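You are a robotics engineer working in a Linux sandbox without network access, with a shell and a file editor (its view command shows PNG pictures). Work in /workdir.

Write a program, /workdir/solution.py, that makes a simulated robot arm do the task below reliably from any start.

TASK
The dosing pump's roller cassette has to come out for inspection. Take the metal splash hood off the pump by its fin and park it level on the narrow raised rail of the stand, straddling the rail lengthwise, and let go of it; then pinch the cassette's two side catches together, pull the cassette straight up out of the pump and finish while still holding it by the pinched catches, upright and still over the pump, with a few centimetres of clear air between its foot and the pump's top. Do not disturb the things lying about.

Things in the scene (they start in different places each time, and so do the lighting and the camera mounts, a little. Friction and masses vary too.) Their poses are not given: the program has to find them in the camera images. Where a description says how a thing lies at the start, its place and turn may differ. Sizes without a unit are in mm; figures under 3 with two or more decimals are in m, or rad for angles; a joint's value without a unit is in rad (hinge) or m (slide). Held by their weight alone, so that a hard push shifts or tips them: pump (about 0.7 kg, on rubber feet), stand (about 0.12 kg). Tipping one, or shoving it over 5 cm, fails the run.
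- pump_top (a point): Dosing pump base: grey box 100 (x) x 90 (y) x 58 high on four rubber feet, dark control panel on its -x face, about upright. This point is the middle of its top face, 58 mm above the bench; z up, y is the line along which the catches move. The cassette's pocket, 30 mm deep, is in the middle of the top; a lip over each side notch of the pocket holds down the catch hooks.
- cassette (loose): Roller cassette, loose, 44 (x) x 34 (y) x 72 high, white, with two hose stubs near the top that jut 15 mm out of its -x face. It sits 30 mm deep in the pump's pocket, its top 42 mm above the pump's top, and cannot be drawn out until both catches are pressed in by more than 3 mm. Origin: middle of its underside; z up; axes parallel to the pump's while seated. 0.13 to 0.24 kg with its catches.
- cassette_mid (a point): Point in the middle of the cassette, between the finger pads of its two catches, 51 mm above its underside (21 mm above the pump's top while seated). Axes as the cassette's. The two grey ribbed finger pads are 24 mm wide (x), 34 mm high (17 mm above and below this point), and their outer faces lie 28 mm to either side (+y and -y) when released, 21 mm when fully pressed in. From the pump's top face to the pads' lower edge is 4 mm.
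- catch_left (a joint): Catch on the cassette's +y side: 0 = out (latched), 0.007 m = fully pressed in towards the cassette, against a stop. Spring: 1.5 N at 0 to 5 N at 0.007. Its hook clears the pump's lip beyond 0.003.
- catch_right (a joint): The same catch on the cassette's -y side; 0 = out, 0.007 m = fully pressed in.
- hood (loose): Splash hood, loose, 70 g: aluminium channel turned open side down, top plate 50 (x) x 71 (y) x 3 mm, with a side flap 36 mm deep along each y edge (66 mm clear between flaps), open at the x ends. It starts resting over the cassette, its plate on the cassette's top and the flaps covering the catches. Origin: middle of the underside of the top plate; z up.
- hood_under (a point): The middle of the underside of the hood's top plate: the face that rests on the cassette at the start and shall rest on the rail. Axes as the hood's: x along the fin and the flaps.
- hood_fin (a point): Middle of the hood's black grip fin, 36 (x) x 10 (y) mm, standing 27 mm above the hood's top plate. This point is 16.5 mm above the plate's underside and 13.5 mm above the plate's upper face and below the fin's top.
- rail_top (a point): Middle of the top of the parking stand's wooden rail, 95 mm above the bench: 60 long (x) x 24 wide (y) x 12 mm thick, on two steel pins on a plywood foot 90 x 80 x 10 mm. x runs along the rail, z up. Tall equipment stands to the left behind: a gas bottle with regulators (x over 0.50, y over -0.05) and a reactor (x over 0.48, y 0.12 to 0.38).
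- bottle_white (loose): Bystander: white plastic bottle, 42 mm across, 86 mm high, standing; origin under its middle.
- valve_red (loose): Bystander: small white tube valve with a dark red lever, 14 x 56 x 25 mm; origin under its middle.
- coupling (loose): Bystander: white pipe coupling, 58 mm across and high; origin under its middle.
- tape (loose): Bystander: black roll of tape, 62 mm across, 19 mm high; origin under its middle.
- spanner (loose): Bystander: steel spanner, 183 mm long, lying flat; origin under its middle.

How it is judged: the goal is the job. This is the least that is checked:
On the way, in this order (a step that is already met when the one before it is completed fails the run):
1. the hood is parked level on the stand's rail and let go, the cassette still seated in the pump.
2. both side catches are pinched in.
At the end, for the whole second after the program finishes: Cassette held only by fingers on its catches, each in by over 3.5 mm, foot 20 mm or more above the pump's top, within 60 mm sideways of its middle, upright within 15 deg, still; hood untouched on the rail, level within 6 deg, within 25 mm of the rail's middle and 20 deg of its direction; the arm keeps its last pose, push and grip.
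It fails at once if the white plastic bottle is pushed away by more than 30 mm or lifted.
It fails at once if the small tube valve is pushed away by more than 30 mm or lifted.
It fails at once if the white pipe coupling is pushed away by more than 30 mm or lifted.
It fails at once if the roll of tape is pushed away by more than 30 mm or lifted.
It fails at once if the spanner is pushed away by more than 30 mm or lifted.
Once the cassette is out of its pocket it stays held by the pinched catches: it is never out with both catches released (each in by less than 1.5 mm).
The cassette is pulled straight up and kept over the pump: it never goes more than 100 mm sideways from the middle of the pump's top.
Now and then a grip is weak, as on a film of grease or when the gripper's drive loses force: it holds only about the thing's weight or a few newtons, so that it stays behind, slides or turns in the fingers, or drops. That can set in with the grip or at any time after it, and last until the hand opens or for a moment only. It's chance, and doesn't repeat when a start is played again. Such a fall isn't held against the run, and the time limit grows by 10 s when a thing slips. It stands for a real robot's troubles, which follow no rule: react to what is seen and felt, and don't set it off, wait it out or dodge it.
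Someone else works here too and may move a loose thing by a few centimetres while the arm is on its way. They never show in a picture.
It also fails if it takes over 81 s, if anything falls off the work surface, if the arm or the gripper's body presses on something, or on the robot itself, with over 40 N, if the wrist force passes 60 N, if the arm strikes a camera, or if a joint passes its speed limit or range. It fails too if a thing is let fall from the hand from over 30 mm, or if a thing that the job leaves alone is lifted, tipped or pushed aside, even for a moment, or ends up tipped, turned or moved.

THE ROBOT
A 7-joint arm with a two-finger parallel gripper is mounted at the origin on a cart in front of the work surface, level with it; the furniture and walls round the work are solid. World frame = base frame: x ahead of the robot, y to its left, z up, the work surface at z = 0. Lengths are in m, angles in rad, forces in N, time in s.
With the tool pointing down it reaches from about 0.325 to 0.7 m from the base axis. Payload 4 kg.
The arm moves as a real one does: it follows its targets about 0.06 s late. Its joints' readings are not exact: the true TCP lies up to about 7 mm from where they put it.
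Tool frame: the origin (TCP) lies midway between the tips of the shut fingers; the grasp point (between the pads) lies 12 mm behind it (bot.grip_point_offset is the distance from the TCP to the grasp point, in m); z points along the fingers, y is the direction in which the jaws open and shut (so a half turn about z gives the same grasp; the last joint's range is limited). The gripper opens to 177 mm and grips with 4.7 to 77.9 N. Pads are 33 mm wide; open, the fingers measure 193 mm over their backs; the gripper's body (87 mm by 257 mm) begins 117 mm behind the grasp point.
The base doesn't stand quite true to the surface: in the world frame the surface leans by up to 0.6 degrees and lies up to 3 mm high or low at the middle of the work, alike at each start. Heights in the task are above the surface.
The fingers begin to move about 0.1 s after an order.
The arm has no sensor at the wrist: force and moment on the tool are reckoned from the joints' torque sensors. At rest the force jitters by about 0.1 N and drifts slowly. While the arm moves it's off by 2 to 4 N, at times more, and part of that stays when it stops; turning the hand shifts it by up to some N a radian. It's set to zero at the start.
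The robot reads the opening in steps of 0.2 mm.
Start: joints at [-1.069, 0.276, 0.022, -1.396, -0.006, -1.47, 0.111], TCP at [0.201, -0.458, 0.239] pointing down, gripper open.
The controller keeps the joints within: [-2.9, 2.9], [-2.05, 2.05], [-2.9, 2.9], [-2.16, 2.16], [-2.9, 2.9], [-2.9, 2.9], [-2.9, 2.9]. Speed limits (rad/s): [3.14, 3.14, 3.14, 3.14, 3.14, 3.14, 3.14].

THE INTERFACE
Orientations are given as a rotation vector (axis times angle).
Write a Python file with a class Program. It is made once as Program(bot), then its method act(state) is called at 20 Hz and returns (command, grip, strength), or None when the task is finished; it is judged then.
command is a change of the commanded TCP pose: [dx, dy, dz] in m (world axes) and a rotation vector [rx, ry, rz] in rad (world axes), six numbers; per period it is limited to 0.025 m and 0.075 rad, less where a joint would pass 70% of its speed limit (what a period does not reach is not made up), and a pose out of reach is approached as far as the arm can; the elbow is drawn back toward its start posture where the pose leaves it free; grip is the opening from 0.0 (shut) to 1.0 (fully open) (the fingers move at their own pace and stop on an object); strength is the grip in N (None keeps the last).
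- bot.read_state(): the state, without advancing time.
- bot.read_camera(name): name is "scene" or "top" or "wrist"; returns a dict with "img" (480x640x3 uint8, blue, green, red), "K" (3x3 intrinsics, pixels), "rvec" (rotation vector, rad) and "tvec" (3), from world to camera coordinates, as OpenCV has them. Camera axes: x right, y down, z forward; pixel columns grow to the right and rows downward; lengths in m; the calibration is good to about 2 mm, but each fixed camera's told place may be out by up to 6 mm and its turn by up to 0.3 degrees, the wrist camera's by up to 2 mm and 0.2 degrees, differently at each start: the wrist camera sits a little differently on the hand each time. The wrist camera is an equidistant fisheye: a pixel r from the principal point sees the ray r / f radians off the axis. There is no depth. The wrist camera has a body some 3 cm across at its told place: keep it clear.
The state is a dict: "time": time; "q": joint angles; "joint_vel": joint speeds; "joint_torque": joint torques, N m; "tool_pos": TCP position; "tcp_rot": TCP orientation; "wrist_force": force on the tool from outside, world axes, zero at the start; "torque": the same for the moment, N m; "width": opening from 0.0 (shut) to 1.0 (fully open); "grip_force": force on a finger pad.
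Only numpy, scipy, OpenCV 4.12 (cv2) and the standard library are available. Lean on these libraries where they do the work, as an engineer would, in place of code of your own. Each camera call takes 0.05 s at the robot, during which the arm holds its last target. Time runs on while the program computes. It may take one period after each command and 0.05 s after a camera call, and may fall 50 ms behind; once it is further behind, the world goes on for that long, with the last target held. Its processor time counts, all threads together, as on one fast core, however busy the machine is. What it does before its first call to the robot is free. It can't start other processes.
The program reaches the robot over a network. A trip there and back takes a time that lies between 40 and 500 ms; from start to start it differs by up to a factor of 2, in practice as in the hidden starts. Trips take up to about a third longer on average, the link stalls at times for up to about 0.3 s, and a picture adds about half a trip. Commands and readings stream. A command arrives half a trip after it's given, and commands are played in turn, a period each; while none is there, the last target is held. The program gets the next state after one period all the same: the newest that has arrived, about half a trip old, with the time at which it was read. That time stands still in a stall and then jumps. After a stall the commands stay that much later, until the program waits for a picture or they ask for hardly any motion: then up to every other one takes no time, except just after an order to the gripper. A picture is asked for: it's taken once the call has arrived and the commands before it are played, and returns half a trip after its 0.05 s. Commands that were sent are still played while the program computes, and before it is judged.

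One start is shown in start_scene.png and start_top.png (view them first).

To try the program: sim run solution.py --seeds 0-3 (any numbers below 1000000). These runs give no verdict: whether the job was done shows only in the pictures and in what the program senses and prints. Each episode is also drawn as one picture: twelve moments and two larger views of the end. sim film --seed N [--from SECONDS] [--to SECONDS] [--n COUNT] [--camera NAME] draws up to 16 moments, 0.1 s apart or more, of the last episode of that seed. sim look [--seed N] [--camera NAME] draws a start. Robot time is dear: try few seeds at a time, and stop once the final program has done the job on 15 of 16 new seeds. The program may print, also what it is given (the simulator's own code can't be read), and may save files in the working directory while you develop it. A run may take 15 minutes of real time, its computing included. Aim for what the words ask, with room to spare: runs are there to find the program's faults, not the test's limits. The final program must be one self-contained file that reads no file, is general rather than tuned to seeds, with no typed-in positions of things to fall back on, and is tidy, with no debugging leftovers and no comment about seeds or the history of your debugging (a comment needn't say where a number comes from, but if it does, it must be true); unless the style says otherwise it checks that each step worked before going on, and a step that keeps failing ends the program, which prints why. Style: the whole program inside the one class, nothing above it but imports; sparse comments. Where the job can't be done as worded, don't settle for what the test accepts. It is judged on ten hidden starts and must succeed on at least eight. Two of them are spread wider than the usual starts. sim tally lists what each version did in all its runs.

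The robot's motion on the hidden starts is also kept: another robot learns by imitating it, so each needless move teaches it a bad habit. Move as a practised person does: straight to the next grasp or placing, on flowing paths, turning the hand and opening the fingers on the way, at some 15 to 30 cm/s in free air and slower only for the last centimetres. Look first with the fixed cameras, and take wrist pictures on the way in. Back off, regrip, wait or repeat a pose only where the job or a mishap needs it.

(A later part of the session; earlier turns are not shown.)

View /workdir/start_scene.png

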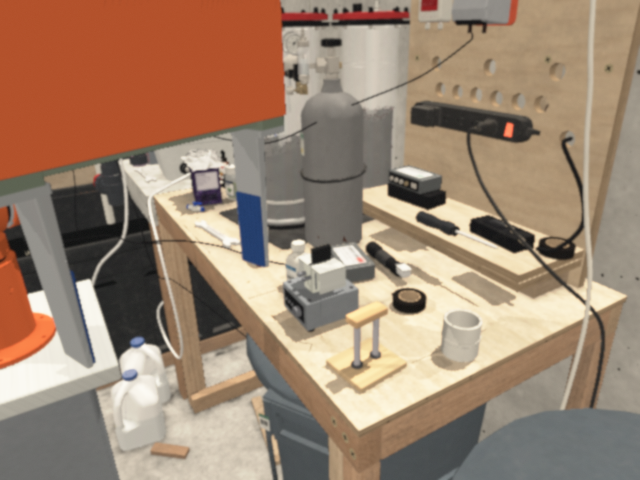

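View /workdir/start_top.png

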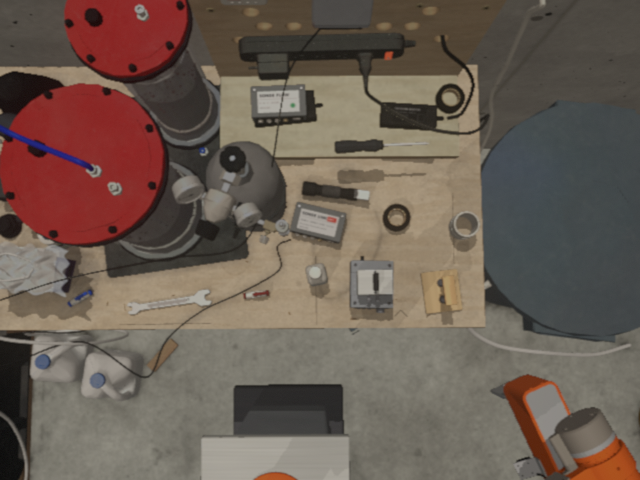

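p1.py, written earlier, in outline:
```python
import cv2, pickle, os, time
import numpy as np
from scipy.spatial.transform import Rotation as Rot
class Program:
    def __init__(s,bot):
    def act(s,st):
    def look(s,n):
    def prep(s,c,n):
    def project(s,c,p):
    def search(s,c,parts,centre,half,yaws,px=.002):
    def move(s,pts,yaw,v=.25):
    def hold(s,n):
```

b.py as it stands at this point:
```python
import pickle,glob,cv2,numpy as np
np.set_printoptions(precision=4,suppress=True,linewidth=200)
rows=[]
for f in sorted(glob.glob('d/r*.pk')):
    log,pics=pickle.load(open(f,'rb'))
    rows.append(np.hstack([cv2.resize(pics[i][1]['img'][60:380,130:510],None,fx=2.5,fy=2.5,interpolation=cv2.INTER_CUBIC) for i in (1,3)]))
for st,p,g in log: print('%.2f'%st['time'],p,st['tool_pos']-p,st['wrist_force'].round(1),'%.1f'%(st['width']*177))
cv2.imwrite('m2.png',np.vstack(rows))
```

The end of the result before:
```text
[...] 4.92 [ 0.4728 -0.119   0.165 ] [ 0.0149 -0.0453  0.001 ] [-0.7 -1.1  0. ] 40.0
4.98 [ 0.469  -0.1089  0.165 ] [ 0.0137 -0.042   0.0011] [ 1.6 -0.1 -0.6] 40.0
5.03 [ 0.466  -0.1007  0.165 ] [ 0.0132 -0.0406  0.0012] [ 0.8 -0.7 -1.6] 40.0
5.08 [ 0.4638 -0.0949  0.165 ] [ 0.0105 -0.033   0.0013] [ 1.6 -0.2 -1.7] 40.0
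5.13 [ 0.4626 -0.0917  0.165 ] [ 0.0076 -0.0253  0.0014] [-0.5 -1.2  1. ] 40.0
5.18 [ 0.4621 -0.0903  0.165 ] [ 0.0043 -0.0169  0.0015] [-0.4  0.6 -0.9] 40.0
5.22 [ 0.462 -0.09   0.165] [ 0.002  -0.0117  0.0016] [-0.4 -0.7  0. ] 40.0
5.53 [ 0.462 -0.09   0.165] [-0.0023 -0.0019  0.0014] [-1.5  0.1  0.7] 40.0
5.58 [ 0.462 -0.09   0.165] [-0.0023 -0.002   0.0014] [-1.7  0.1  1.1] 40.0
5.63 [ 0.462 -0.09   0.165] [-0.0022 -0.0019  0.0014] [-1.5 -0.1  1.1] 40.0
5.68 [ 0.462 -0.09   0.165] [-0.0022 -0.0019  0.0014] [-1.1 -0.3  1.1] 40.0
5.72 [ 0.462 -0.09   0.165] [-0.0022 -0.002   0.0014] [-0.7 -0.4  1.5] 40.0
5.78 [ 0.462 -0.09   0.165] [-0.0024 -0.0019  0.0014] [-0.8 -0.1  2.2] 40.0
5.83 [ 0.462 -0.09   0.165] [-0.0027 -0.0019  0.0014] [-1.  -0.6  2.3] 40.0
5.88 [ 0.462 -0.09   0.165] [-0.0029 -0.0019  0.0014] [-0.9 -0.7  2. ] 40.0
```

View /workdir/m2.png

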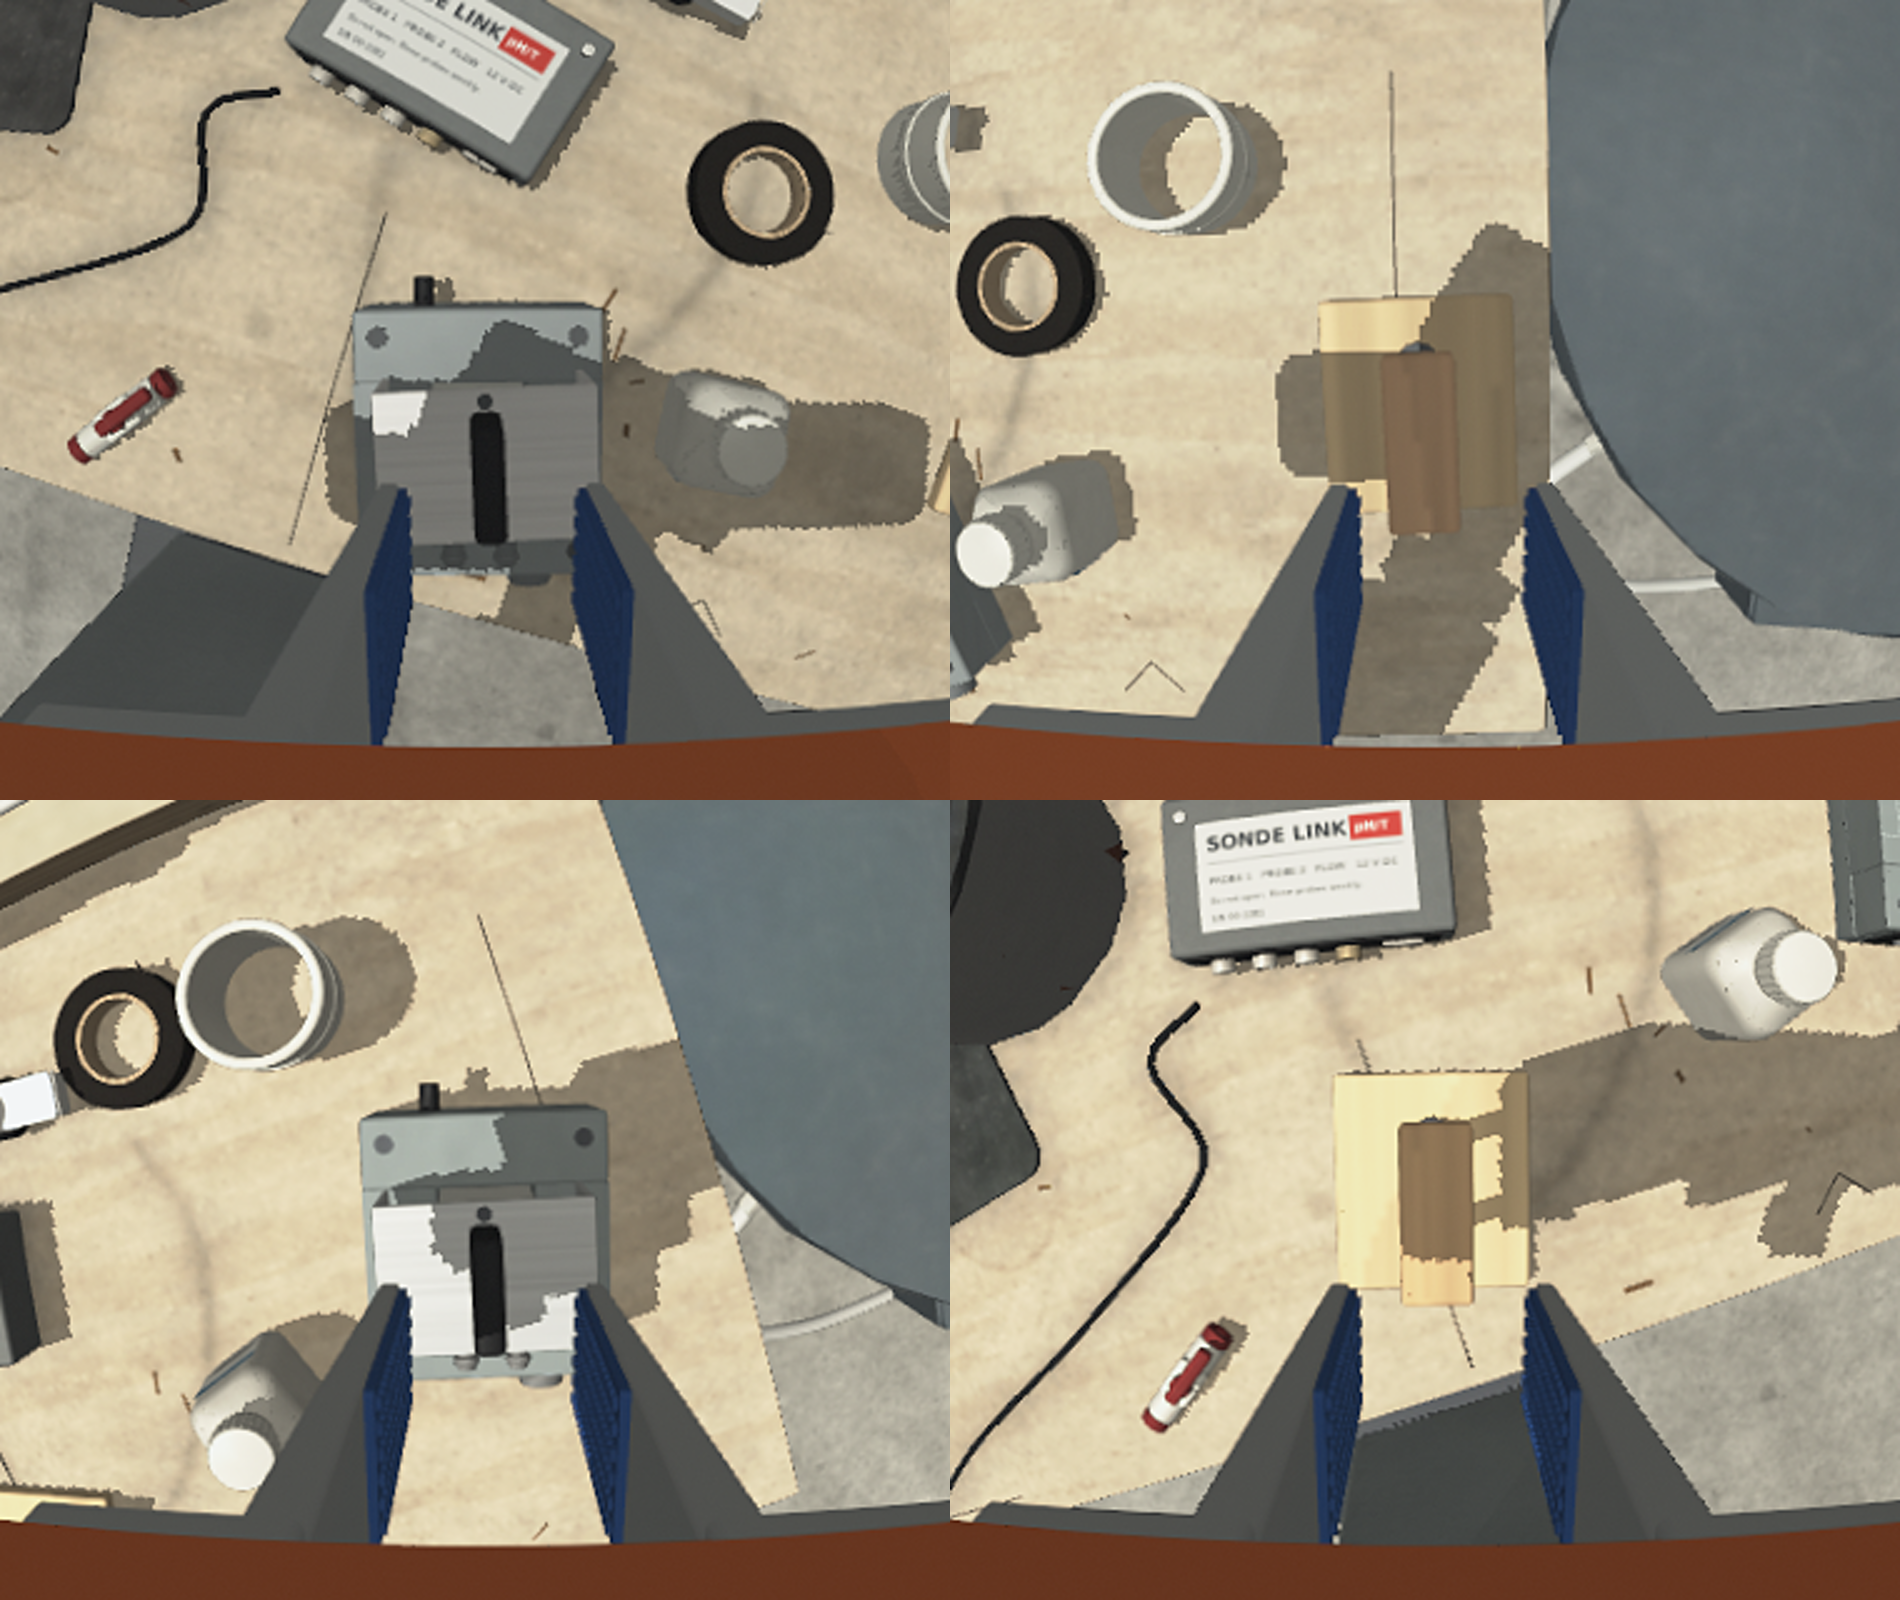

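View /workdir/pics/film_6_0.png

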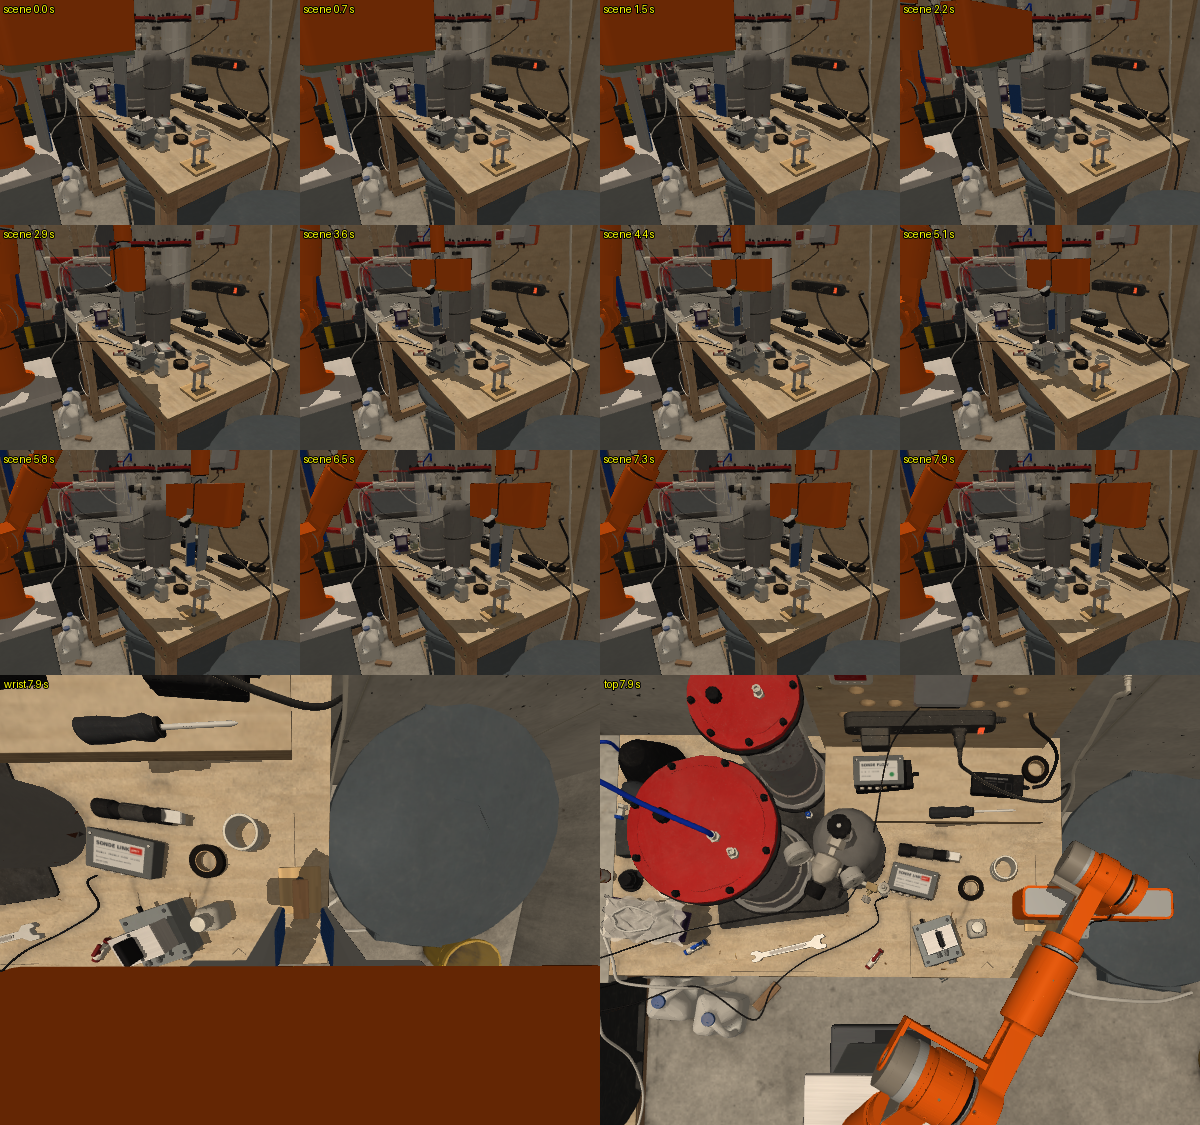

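```bash
cd /workdir; cat > c.py <<'E'
import pickle,glob,cv2,numpy as np
from p1 import Program
from scipy.spatial.transform import Rotation as Rot
np.set_printoptions(precision=4,suppress=True,linewidth=200)
P=Program(None)
d=pickle.load(open(sorted(glob.glob('d/s*.pk'))[0],'rb'))
log,pics=pickle.load(open(sorted(glob.glob('d/r*.pk'))[1],'rb'))
a=cv2.resize(d['top']['img'][100:300,130:330],None,fx=4,fy=4,interpolation=cv2.INTER_CUBIC)
b=cv2.resize(d['scene']['img'][20:260,240:440],(667,800),interpolation=cv2.INTER_CUBIC)
w=np.hstack([pics[3][1]['img'],pickle.load(open(sorted(glob.glob('d/r*.pk'))[0],'rb'))[1][1][1]['img'],np.zeros((480,187,3),np.uint8)])
cv2.imwrite('m.png',np.vstack([np.hstack([a,b]),w]))
for st,p,g in log[36:56]+log[-10:]: print('%.2f'%st['time'],st['q'],(st['tool_pos']-p)*1e3,Rot.from_rotvec(st['tcp_rot']).as_matrix()[:2,2])
E
python3 c.py
```

View /workdir/m.png

```text
2.74 [-0.6694  0.5956  0.2903 -1.0884 -0.162  -1.4733 -0.0358] [-23.9773  -8.0362   5.9761] [ 0.0047 -0.0021]
2.79 [-0.6583  0.612   0.2968 -1.0665 -0.1689 -1.4801 -0.0452] [-15.6246  -5.3116   4.0871] [ 0.0049 -0.0016]
2.84 [-0.6491  0.6252  0.3011 -1.0485 -0.1741 -1.4857 -0.0531] [-8.2877 -2.8507  2.3862] [ 0.0051 -0.001 ]
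3.13 [-0.6352  0.6415  0.2985 -1.0231 -0.1784 -1.4968 -0.0647] [-0.9874 -1.1005  1.3483] [ 0.0023 -0.0021]
3.19 [-0.635   0.6414  0.2981 -1.023  -0.1784 -1.4969 -0.0648] [-1.0762 -1.1645  1.4478] [ 0.0022 -0.0023]
3.24 [-0.6349  0.6415  0.2978 -1.0231 -0.1783 -1.497  -0.0647] [-1.1792 -1.1497  1.3538] [ 0.0018 -0.0023]
3.29 [-0.6347  0.6414  0.2955 -1.0229 -0.1776 -1.4971 -0.065 ] [-1.7477 -1.8133  1.4533] [ 0.0015 -0.0027]
3.34 [-0.6341  0.6414  0.2923 -1.0223 -0.1759 -1.4971 -0.0659] [-2.2124 -2.4515  1.6251] [ 0.0015 -0.003 ]
3.39 [-0.6329  0.6414  0.289  -1.0215 -0.1739 -1.4971 -0.0669] [-2.4326 -2.7407  1.8313] [ 0.0018 -0.003 ]
3.44 [-0.6314  0.6415  0.2858 -1.0207 -0.1718 -1.4971 -0.068 ] [-2.4273 -2.7226  2.0591] [ 0.0021 -0.0029]
3.49 [-0.6295  0.6418  0.2827 -1.02   -0.1698 -1.4971 -0.0691] [-2.3397 -2.5441  2.0753] [ 0.0022 -0.0027]
3.78 [-0.6232  0.6434  0.2723 -1.0176 -0.1633 -1.497  -0.0726] [-1.9281 -2.0593  1.6827] [ 0.0019 -0.0017]
3.83 [-0.6232  0.6435  0.2723 -1.0176 -0.1633 -1.4971 -0.0726] [-1.4222 -3.4058  1.6671] [ 0.0019 -0.0016]
3.88 [-0.6232  0.6435  0.2723 -1.0176 -0.1632 -1.497  -0.0726] [-0.2079 -6.6395  1.6231] [ 0.0019 -0.0015]
3.93 [-0.6223  0.6435  0.2705 -1.0176 -0.1622 -1.497  -0.0729] [  1.7903 -12.2716   1.6003] [ 0.0017 -0.0014]
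3.98 [-0.6208  0.6435  0.268  -1.0176 -0.1605 -1.497  -0.073 ] [  4.7367 -20.1717   1.5807] [ 0.0015 -0.0011]
4.03 [-0.6183  0.6412  0.2634 -1.0249 -0.1567 -1.4935 -0.0729] [  7.1399 -28.6758   0.2401] [-0.0003  0.0003]
4.08 [-0.615   0.6335  0.2564 -1.0417 -0.1516 -1.4856 -0.0693] [  8.1416 -37.2549  -0.9945] [-0.0022  0.0006]
4.12 [-0.6086  0.6222  0.2462 -1.062  -0.1466 -1.4765 -0.0645] [  8.4606 -45.4383  -1.2447] [-0.0047 -0.0017]
4.18 [-0.5975  0.6008  0.2367 -1.098  -0.1386 -1.4607 -0.0549] [  8.1289 -47.8497  -0.9795] [-0.0054 -0.0029]
5.18 [-0.2518  0.239   0.1707 -1.6379 -0.0422 -1.2697  0.2496] [  4.328  -16.8676   1.5076] [-0.0014  0.    ]
5.22 [-0.2417  0.2324  0.1705 -1.6463 -0.0408 -1.269   0.2587] [  2.0003 -11.7047   1.5967] [-0.0026  0.0003]
5.53 [-0.2134  0.2186  0.1595 -1.6651 -0.0377 -1.2609  0.2756] [-2.2935 -1.9342  1.3611] [-0.0002 -0.0015]
5.58 [-0.2135  0.2184  0.1595 -1.6653 -0.0377 -1.2605  0.2756] [-2.2716 -1.9517  1.3724] [ 0.0001 -0.0015]
5.63 [-0.2134  0.2181  0.1594 -1.6655 -0.0376 -1.2603  0.2751] [-2.2364 -1.9287  1.4264] [ 0.0005 -0.0015]
5.68 [-0.212   0.2181  0.1575 -1.6655 -0.037  -1.2597  0.2744] [-2.1935 -1.9238  1.4104] [ 0.001  -0.0014]
5.72 [-0.2102  0.2181  0.1553 -1.6655 -0.0366 -1.2594  0.2736] [-2.2352 -1.9653  1.4315] [ 0.0013 -0.0014]
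5.78 [-0.2075  0.2182  0.152  -1.6655 -0.0359 -1.2593  0.2726] [-2.4451 -1.9409  1.4225] [ 0.0012 -0.0014]
5.83 [-0.2049  0.2181  0.1489 -1.6655 -0.0352 -1.2592  0.2718] [-2.6737 -1.8988  1.4395] [ 0.0012 -0.0015]
5.88 [-0.2027  0.2181  0.1462 -1.6655 -0.0347 -1.2592  0.271 ] [-2.879  -1.8689  1.4441] [ 0.0011 -0.0015]
```

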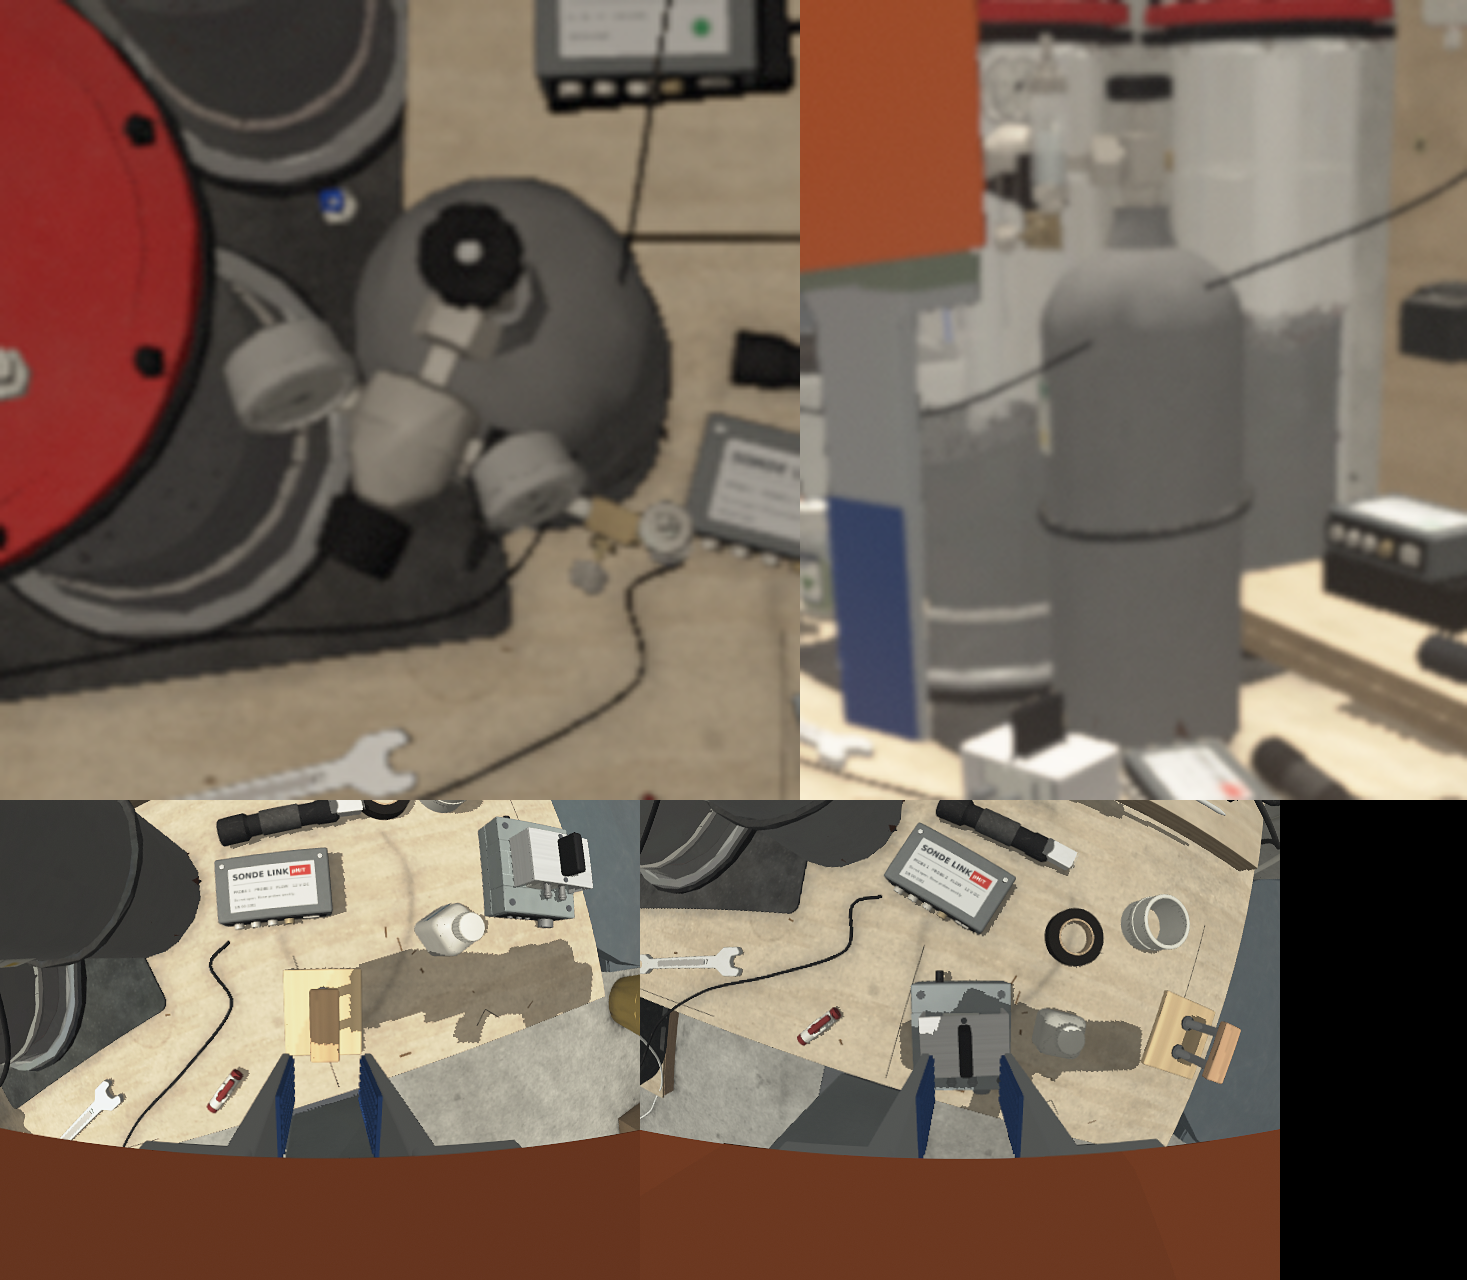

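```bash
cd /workdir; cat > c.py <<'E'
import pickle,glob,cv2,numpy as np
np.set_printoptions(precision=3,suppress=True,linewidth=200)
d=pickle.load(open(sorted(glob.glob('d/s*.pk'))[0],'rb'))
M=[d[c]['K']@np.c_[cv2.Rodrigues(d[c]['rvec'])[0],d[c]['tvec']] for c in('top','scene')]
for n,a,b in [('wheel',(247,162.5),(342,44)),('flowtop',(296,232),(313.8,33.5)),('brass',(283,230.5),(312.9,89.5)),('knob',(221,233.8),(302,74)),('gauge',(262,220),(304,46)),('small',(276.7,243.7),(302,91))]:
    X=cv2.triangulatePoints(M[0],M[1],np.array(a,float),np.array(b,float))[:,0]; X/=X[3]
    print(n,X[:3],[(m@X)[:2]/(m@X)[2]-u for m,u in zip(M,(a,b))])
E
python3 c.py; sim film --seed 2 --from 5.5 --to 7.3 --n 2 --camera top; sim film --seed 2 --from 5.5 --to 7.3 --n 2 --camera scene
```

```text
wheel [0.664 0.035 0.439] [array([ 0.182, -0.293]), array([-0.446,  0.059])]
flowtop [ 0.555 -0.041  0.457] [array([ 0.401, -0.727]), array([-1.193,  0.124])]
brass [ 0.566 -0.016  0.358] [array([-0.14 ,  0.261]), array([ 0.439, -0.045])]
knob [0.569 0.078 0.384] [array([ 3.238, -6.368]), array([-9.596,  0.547])]
gauge [0.572 0.013 0.438] [array([-0.978,  1.857]), array([ 2.896, -0.313])]
small [ 0.545 -0.006  0.356] [array([ 0.162, -0.318]), array([-0.531,  0.048])]
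picture: /workdir/pics/part_0_2.png
picture: /workdir/pics/part_1_2.png
```

View /workdir/pics/part_0_2.png

View /workdir/pics/part_1_2.png

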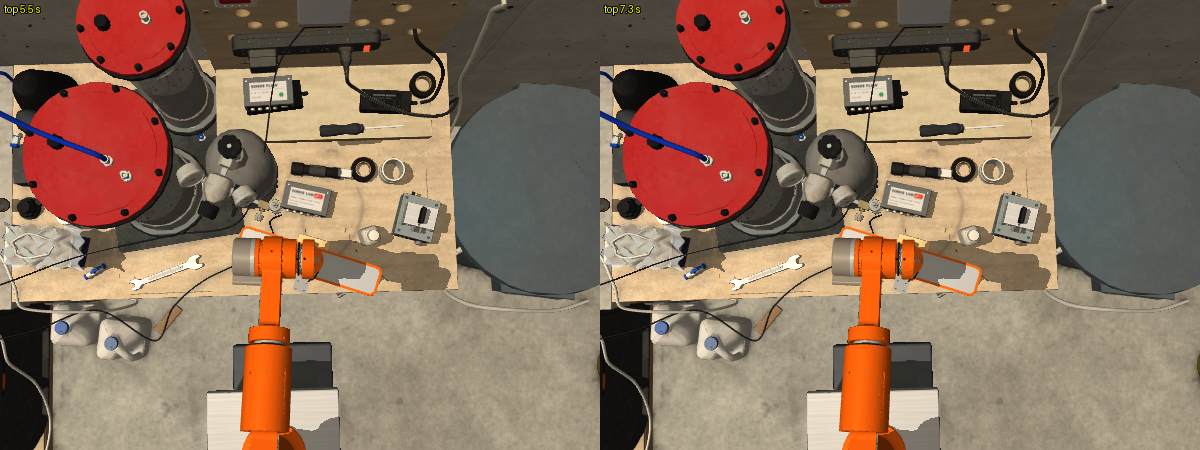

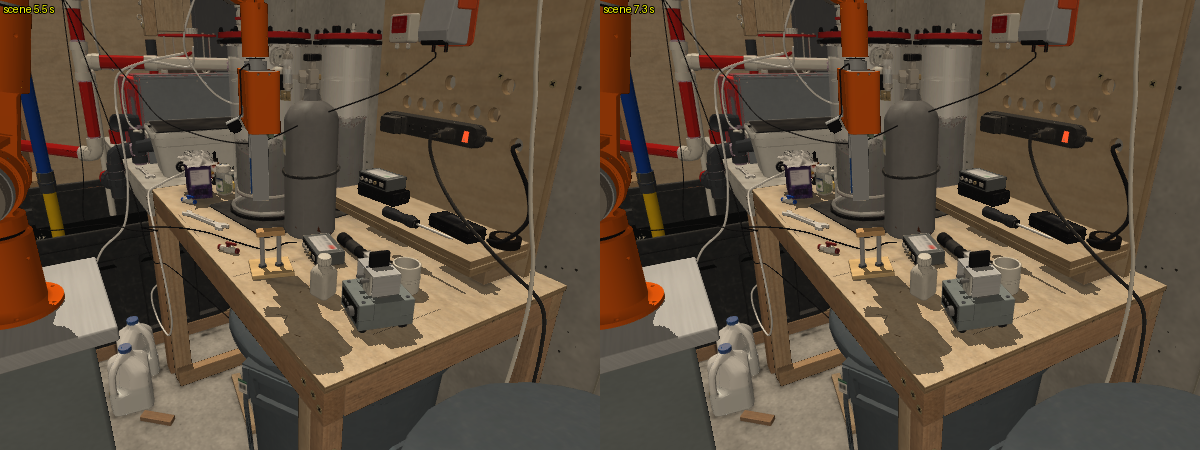

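```bash
cd /workdir; cat > c.py <<'E'
import pickle,glob,cv2,numpy as np
from p1 import Program
np.set_printoptions(precision=3,suppress=True,linewidth=200)
P=Program(None)
d=pickle.load(open(sorted(glob.glob('d/s*.pk'))[0],'rb'))['top']
g=lambda i:cv2.GaussianBlur(np.log(i.astype(np.float32).mean(2)+10),(0,0),1)
sift=cv2.SIFT_create(contrastThreshold=.01)
mask=np.zeros((480,640),np.uint8); mask[70:330,255:500]=255; mask[250:330,0:260]=255
k0,d0=sift.detectAndCompute(d['img'],mask)
obs=np.array([[.555,-.041,.013],[.545,-.006,.009],[.566,-.016,.012],[.56,.08,.022],[.575,.013,.026],[.664,.035,.072]])
out={}
for f in sorted(glob.glob('L/top_*.png')):
    im=cv2.imread(f); k1,d1=sift.detectAndCompute(im,None)
    m=[a for a,b in cv2.BFMatcher().knnMatch(d0,d1,2) if a.distance<.75*b.distance]
    A,inl=cv2.estimateAffinePartial2D(np.float32([k1[a.trainIdx].pt for a in m]),np.float32([k0[a.queryIdx].pt for a in m]),ransacReprojThreshold=2)
    c=dict(d); c['img']=cv2.warpAffine(im,A,(640,480)); P.prep(c,'top'); o=[]
    for M in (P.PUMP,P.STAND):
        p,sc=P.search(c,M,(.48,-.22),(.14,.22),np.radians(np.arange(-24,25,4)))
        a=p[2]; q=(obs[:,:2]-p[:2])@np.array([[np.cos(a),-np.sin(a)],[np.sin(a),np.cos(a)]])
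        e=np.abs(q)-[.0435,.1285]; cl=(np.linalg.norm(np.maximum(e,0),axis=1)+np.minimum(e.max(1),0)-obs[:,2]).min()
        o+=[*p,cl]
    print(f,inl.sum(),np.array(o))
E
python3 c.py
```

```text
L/top_100.png 134 [ 0.62  -0.368 -0.14   0.185  0.452 -0.13  -0.07   0.032]
L/top_101.png 201 [ 0.488 -0.176  0.07   0.02   0.484 -0.37  -0.07   0.192]
L/top_102.png 154 [ 0.51  -0.322 -0.14   0.143  0.48  -0.114  0.07   0.02 ]
L/top_103.png 171 [ 0.492 -0.26   0.349  0.093  0.446 -0.158  0.349  0.086]
L/top_104.png 150 [ 0.442 -0.266 -0.07   0.104  0.486 -0.126 -0.14  -0.01 ]
L/top_105.png 215 [ 0.538 -0.402  0.     0.22   0.466 -0.262  0.     0.09 ]
L/top_106.png 127 [ 0.448 -0.236  0.14   0.089  0.514 -0.372 -0.279  0.188]
L/top_107.png 117 [ 0.476 -0.266  0.209  0.097  0.46  -0.132  0.14   0.049]
L/top_108.png 182 [ 0.458 -0.366  0.07   0.191  0.468 -0.184  0.07   0.041]
L/top_109.png 218 [ 0.57  -0.338 -0.279  0.149  0.458 -0.23   0.209  0.085]
L/top_110.png 140 [ 0.486 -0.17  -0.07   0.004  0.448 -0.282 -0.279  0.12 ]
L/top_111.png 92 [ 0.53  -0.328  0.07   0.143  0.454 -0.082  0.     0.039]
L/top_112.png 199 [ 0.544 -0.362  0.209  0.173  0.492 -0.13  -0.279 -0.02 ]
L/top_113.png 206 [ 0.482 -0.356  0.07   0.175  0.502 -0.094 -0.209 -0.029]
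L/top_114.png 143 [ 0.486 -0.28  -0.14   0.105  0.482 -0.154 -0.209 -0.009]
L/top_115.png 138 [ 0.55  -0.238  0.07   0.055  0.456 -0.35  -0.07   0.177]
L/top_116.png 129 [ 0.496 -0.336  0.279  0.155  0.506 -0.214  0.     0.032]
L/top_117.png 100 [ 0.446 -0.306 -0.07   0.138  0.476 -0.092 -0.07   0.01 ]
L/top_118.png 176 [ 0.476 -0.146 -0.279 -0.01   0.514 -0.38  -0.349  0.194]
L/top_119.png 152 [ 0.486 -0.384 -0.279  0.207  0.474 -0.258 -0.349  0.09 ]
L/top_120.png 175 [ 0.488 -0.162 -0.14  -0.007  0.504 -0.31  -0.349  0.129]
L/top_121.png 155 [ 0.536 -0.326 -0.279  0.139  0.446 -0.112  0.07   0.054]
L/top_122.png 210 [ 0.512 -0.376 -0.14   0.196  0.454 -0.168 -0.209  0.02 ]
L/top_123.png 155 [ 0.452 -0.186  0.279  0.082  0.494 -0.358 -0.209  0.181]
L/top_124.png 185 [ 0.45  -0.05   0.14   0.048  0.482 -0.332  0.07   0.151]
L/top_125.png 98 [ 0.53  -0.312 -0.279  0.126  0.462 -0.092  0.279  0.047]
L/top_126.png 242 [ 0.484 -0.34  -0.07   0.162  0.446 -0.126  0.     0.047]
L/top_127.png 160 [ 0.478 -0.262  0.     0.085  0.478 -0.382 -0.07   0.204]
L/top_128.png 206 [ 0.478 -0.346 -0.209  0.173  0.486 -0.148 -0.209 -0.011]
L/top_129.png 198 [ 0.526 -0.254 -0.14   0.073  0.502 -0.402  0.     0.22 ]
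L/top_130.png 200 [ 0.502 -0.218 -0.279  0.043  0.458 -0.32   0.209  0.153]
L/top_131.png 123 [ 0.616 -0.354 -0.279  0.173  0.496 -0.156  0.07   0.01 ]
L/top_132.png 155 [ 0.462 -0.162  0.     0.037  0.548 -0.318  0.279  0.128]
L/top_133.png 165 [ 0.484 -0.272  0.07   0.093  0.486 -0.11   0.07   0.014]
L/top_134.png 125 [ 0.472 -0.286 -0.209  0.115  0.484 -0.136 -0.279 -0.014]
L/top_135.png 209 [ 0.45  -0.186  0.14   0.068  0.456 -0.388  0.14   0.213]
```

```bash
cd /workdir; cat > kin.py <<'E'
import pickle,glob,numpy as np
from scipy.spatial.transform import Rotation as Rot
from scipy.optimize import least_squares
np.set_printoptions(precision=3,suppress=True,linewidth=200)
S=[s[0] for f in sorted(glob.glob('d/r*.pk'))[:2] for s in pickle.load(open(f,'rb'))[0][::3]]
def fk(q,p,sg=(1,1,1,-1,1,-1,1)):
    R=np.eye(3); t=np.zeros(3); L=[p[0],0,p[1],0,p[2],0,p[3]]
    for i in range(7):
        t=t+R[:,2]*L[i]; R=R@Rot.from_euler('zy'[i%2],sg[i]*q[i]).as_matrix()
    return t,R
r=least_squares(lambda p:np.concatenate([fk(s['q'],p)[0]-s['tool_pos'] for s in S]),[.3,.4,.4,.4]); p=r.x
print(p,np.abs(r.fun).max()); R0=fk(S[0]['q'],p)[1].T@Rot.from_rotvec(S[0]['tcp_rot']).as_matrix(); print(R0)
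for x,y,z in [(.45,-.05,.07),(.41,-.08,.165),(.46,-.1,.07),(.44,-.13,.165),(.5,-.1,.07),(.62,-.37,.165),(.66,-.40,.165),(.66,-.40,.07)]:
  for lean in (0,15,25):
    T=(Rot.from_euler('y',-np.radians(lean))*Rot.from_euler('x',np.pi)).as_matrix()
    def f(q):
        t,R=fk(q,p); return np.r_[t-[x,y,z],Rot.from_matrix(R@R0@T.T).as_rotvec(),.01*q[2]]
    s=least_squares(f,S[-1]['q']); print(x,y,z,lean,s.x,'%.4f'%np.abs(s.fun[:6]).max())
E
python3 kin.py; cat > b.py <<'E'
import pickle,glob,cv2,numpy as np
rows=[]
for f in sorted(glob.glob('d/r*.pk')):
    log,pics=pickle.load(open(f,'rb'))
    for i in (1,3):
        im=pics[i][1]['img'][150:330,235:415]; l=np.log(cv2.GaussianBlur(im.astype(np.float32),(0,0),.6)+8)
        ch=[(l.mean(2)-2.5)*80,((l[...,2]+l[...,1])/2-l[...,0])*350+50,(l[...,2]-l[...,1])*600+100]
        rows.append(np.hstack([im]+[np.dstack([np.clip(c,0,255).astype(np.uint8)]*3) for c in ch]))
cv2.imwrite('m2.png',cv2.resize(np.vstack(rows),None,fx=2.5,fy=2.5,interpolation=cv2.INTER_CUBIC))
E
python3 b.py
```

View /workdir/m2.png

```text
[-0.936  0.562  0.348 -0.667] 0.05874696683752356
[[-1. -0. -0.]
 [ 0. -1.  0.]
 [-0.  0.  1.]]
0.45 -0.05 0.07 0 [-0.111  0.301  0.    -1.876 -0.    -0.965 -0.111] 0.0000
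0.45 -0.05 0.07 15 [-0.08   0.556  0.    -1.355  0.025 -0.97  -0.092] 0.0000
0.45 -0.05 0.07 25 [-0.068  0.756  0.    -0.836  0.032 -1.114 -0.076] 0.0000
0.41 -0.08 0.165 0 [-0.193  0.164  0.    -1.762  0.    -1.216 -0.193] 0.0000
0.41 -0.08 0.165 15 [-0.136  0.449  0.    -1.266  0.038 -1.167 -0.147] 0.0000
0.41 -0.08 0.165 25 [-0.115  0.681  0.    -0.719  0.05  -1.309 -0.117] 0.0000
0.46 -0.1 0.07 0 [-0.214  0.329 -0.    -1.831 -0.    -0.981 -0.214] 0.0000
0.46 -0.1 0.07 15 [-0.157  0.584  0.    -1.302  0.048 -0.998 -0.178] 0.0000
0.46 -0.1 0.07 25 [-0.134  0.794  0.    -0.757  0.062 -1.159 -0.146] 0.0000
0.44 -0.13 0.165 0 [-0.287  0.233  0.    -1.669 -0.    -1.239 -0.287] 0.0000
0.44 -0.13 0.165 15 [-0.209  0.521 -0.    -1.139  0.057 -1.225 -0.222] 0.0000
0.44 -0.13 0.165 25 [-0.178  0.794  0.    -0.478  0.076 -1.44  -0.172] 0.0000
0.5 -0.1 0.07 0 [-0.197  0.389  0.    -1.731  0.    -1.022 -0.197] 0.0000
0.5 -0.1 0.07 15 [-0.148  0.655  0.    -1.16   0.043 -1.067 -0.164] 0.0000
0.5 -0.1 0.07 25 [-0.127  0.914 -0.    -0.489  0.056 -1.306 -0.13 ] 0.0000
0.62 -0.37 0.165 0 [-0.538  0.729 -0.    -0.801 -0.    -1.612 -0.538] 0.0000
0.62 -0.37 0.165 15 [-0.437  1.084 -0.004  0.     0.117 -1.853 -0.396] 0.0434
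0.62 -0.37 0.165 25 [-0.39   1.094  0.01   0.     0.152 -1.724 -0.346] 0.1051
0.66 -0.4 0.165 0 [-0.545  0.876  0.    -0.482  0.    -1.784 -0.545] 0.0000
0.66 -0.4 0.165 15 [-0.449  1.103 -0.002 -0.     0.117 -1.855 -0.409] 0.0684
0.66 -0.4 0.165 25 [-0.403  1.113  0.02  -0.     0.146 -1.727 -0.36 ] 0.1305
0.66 -0.4 0.07 0 [-0.545  0.857  0.    -0.797 -0.    -1.487 -0.545] 0.0000
0.66 -0.4 0.07 15 [-0.448  1.194 -0.004 -0.     0.118 -1.748 -0.419] 0.0479
0.66 -0.4 0.07 25 [-0.402  1.196  0.015  0.     0.151 -1.628 -0.373] 0.1122
```

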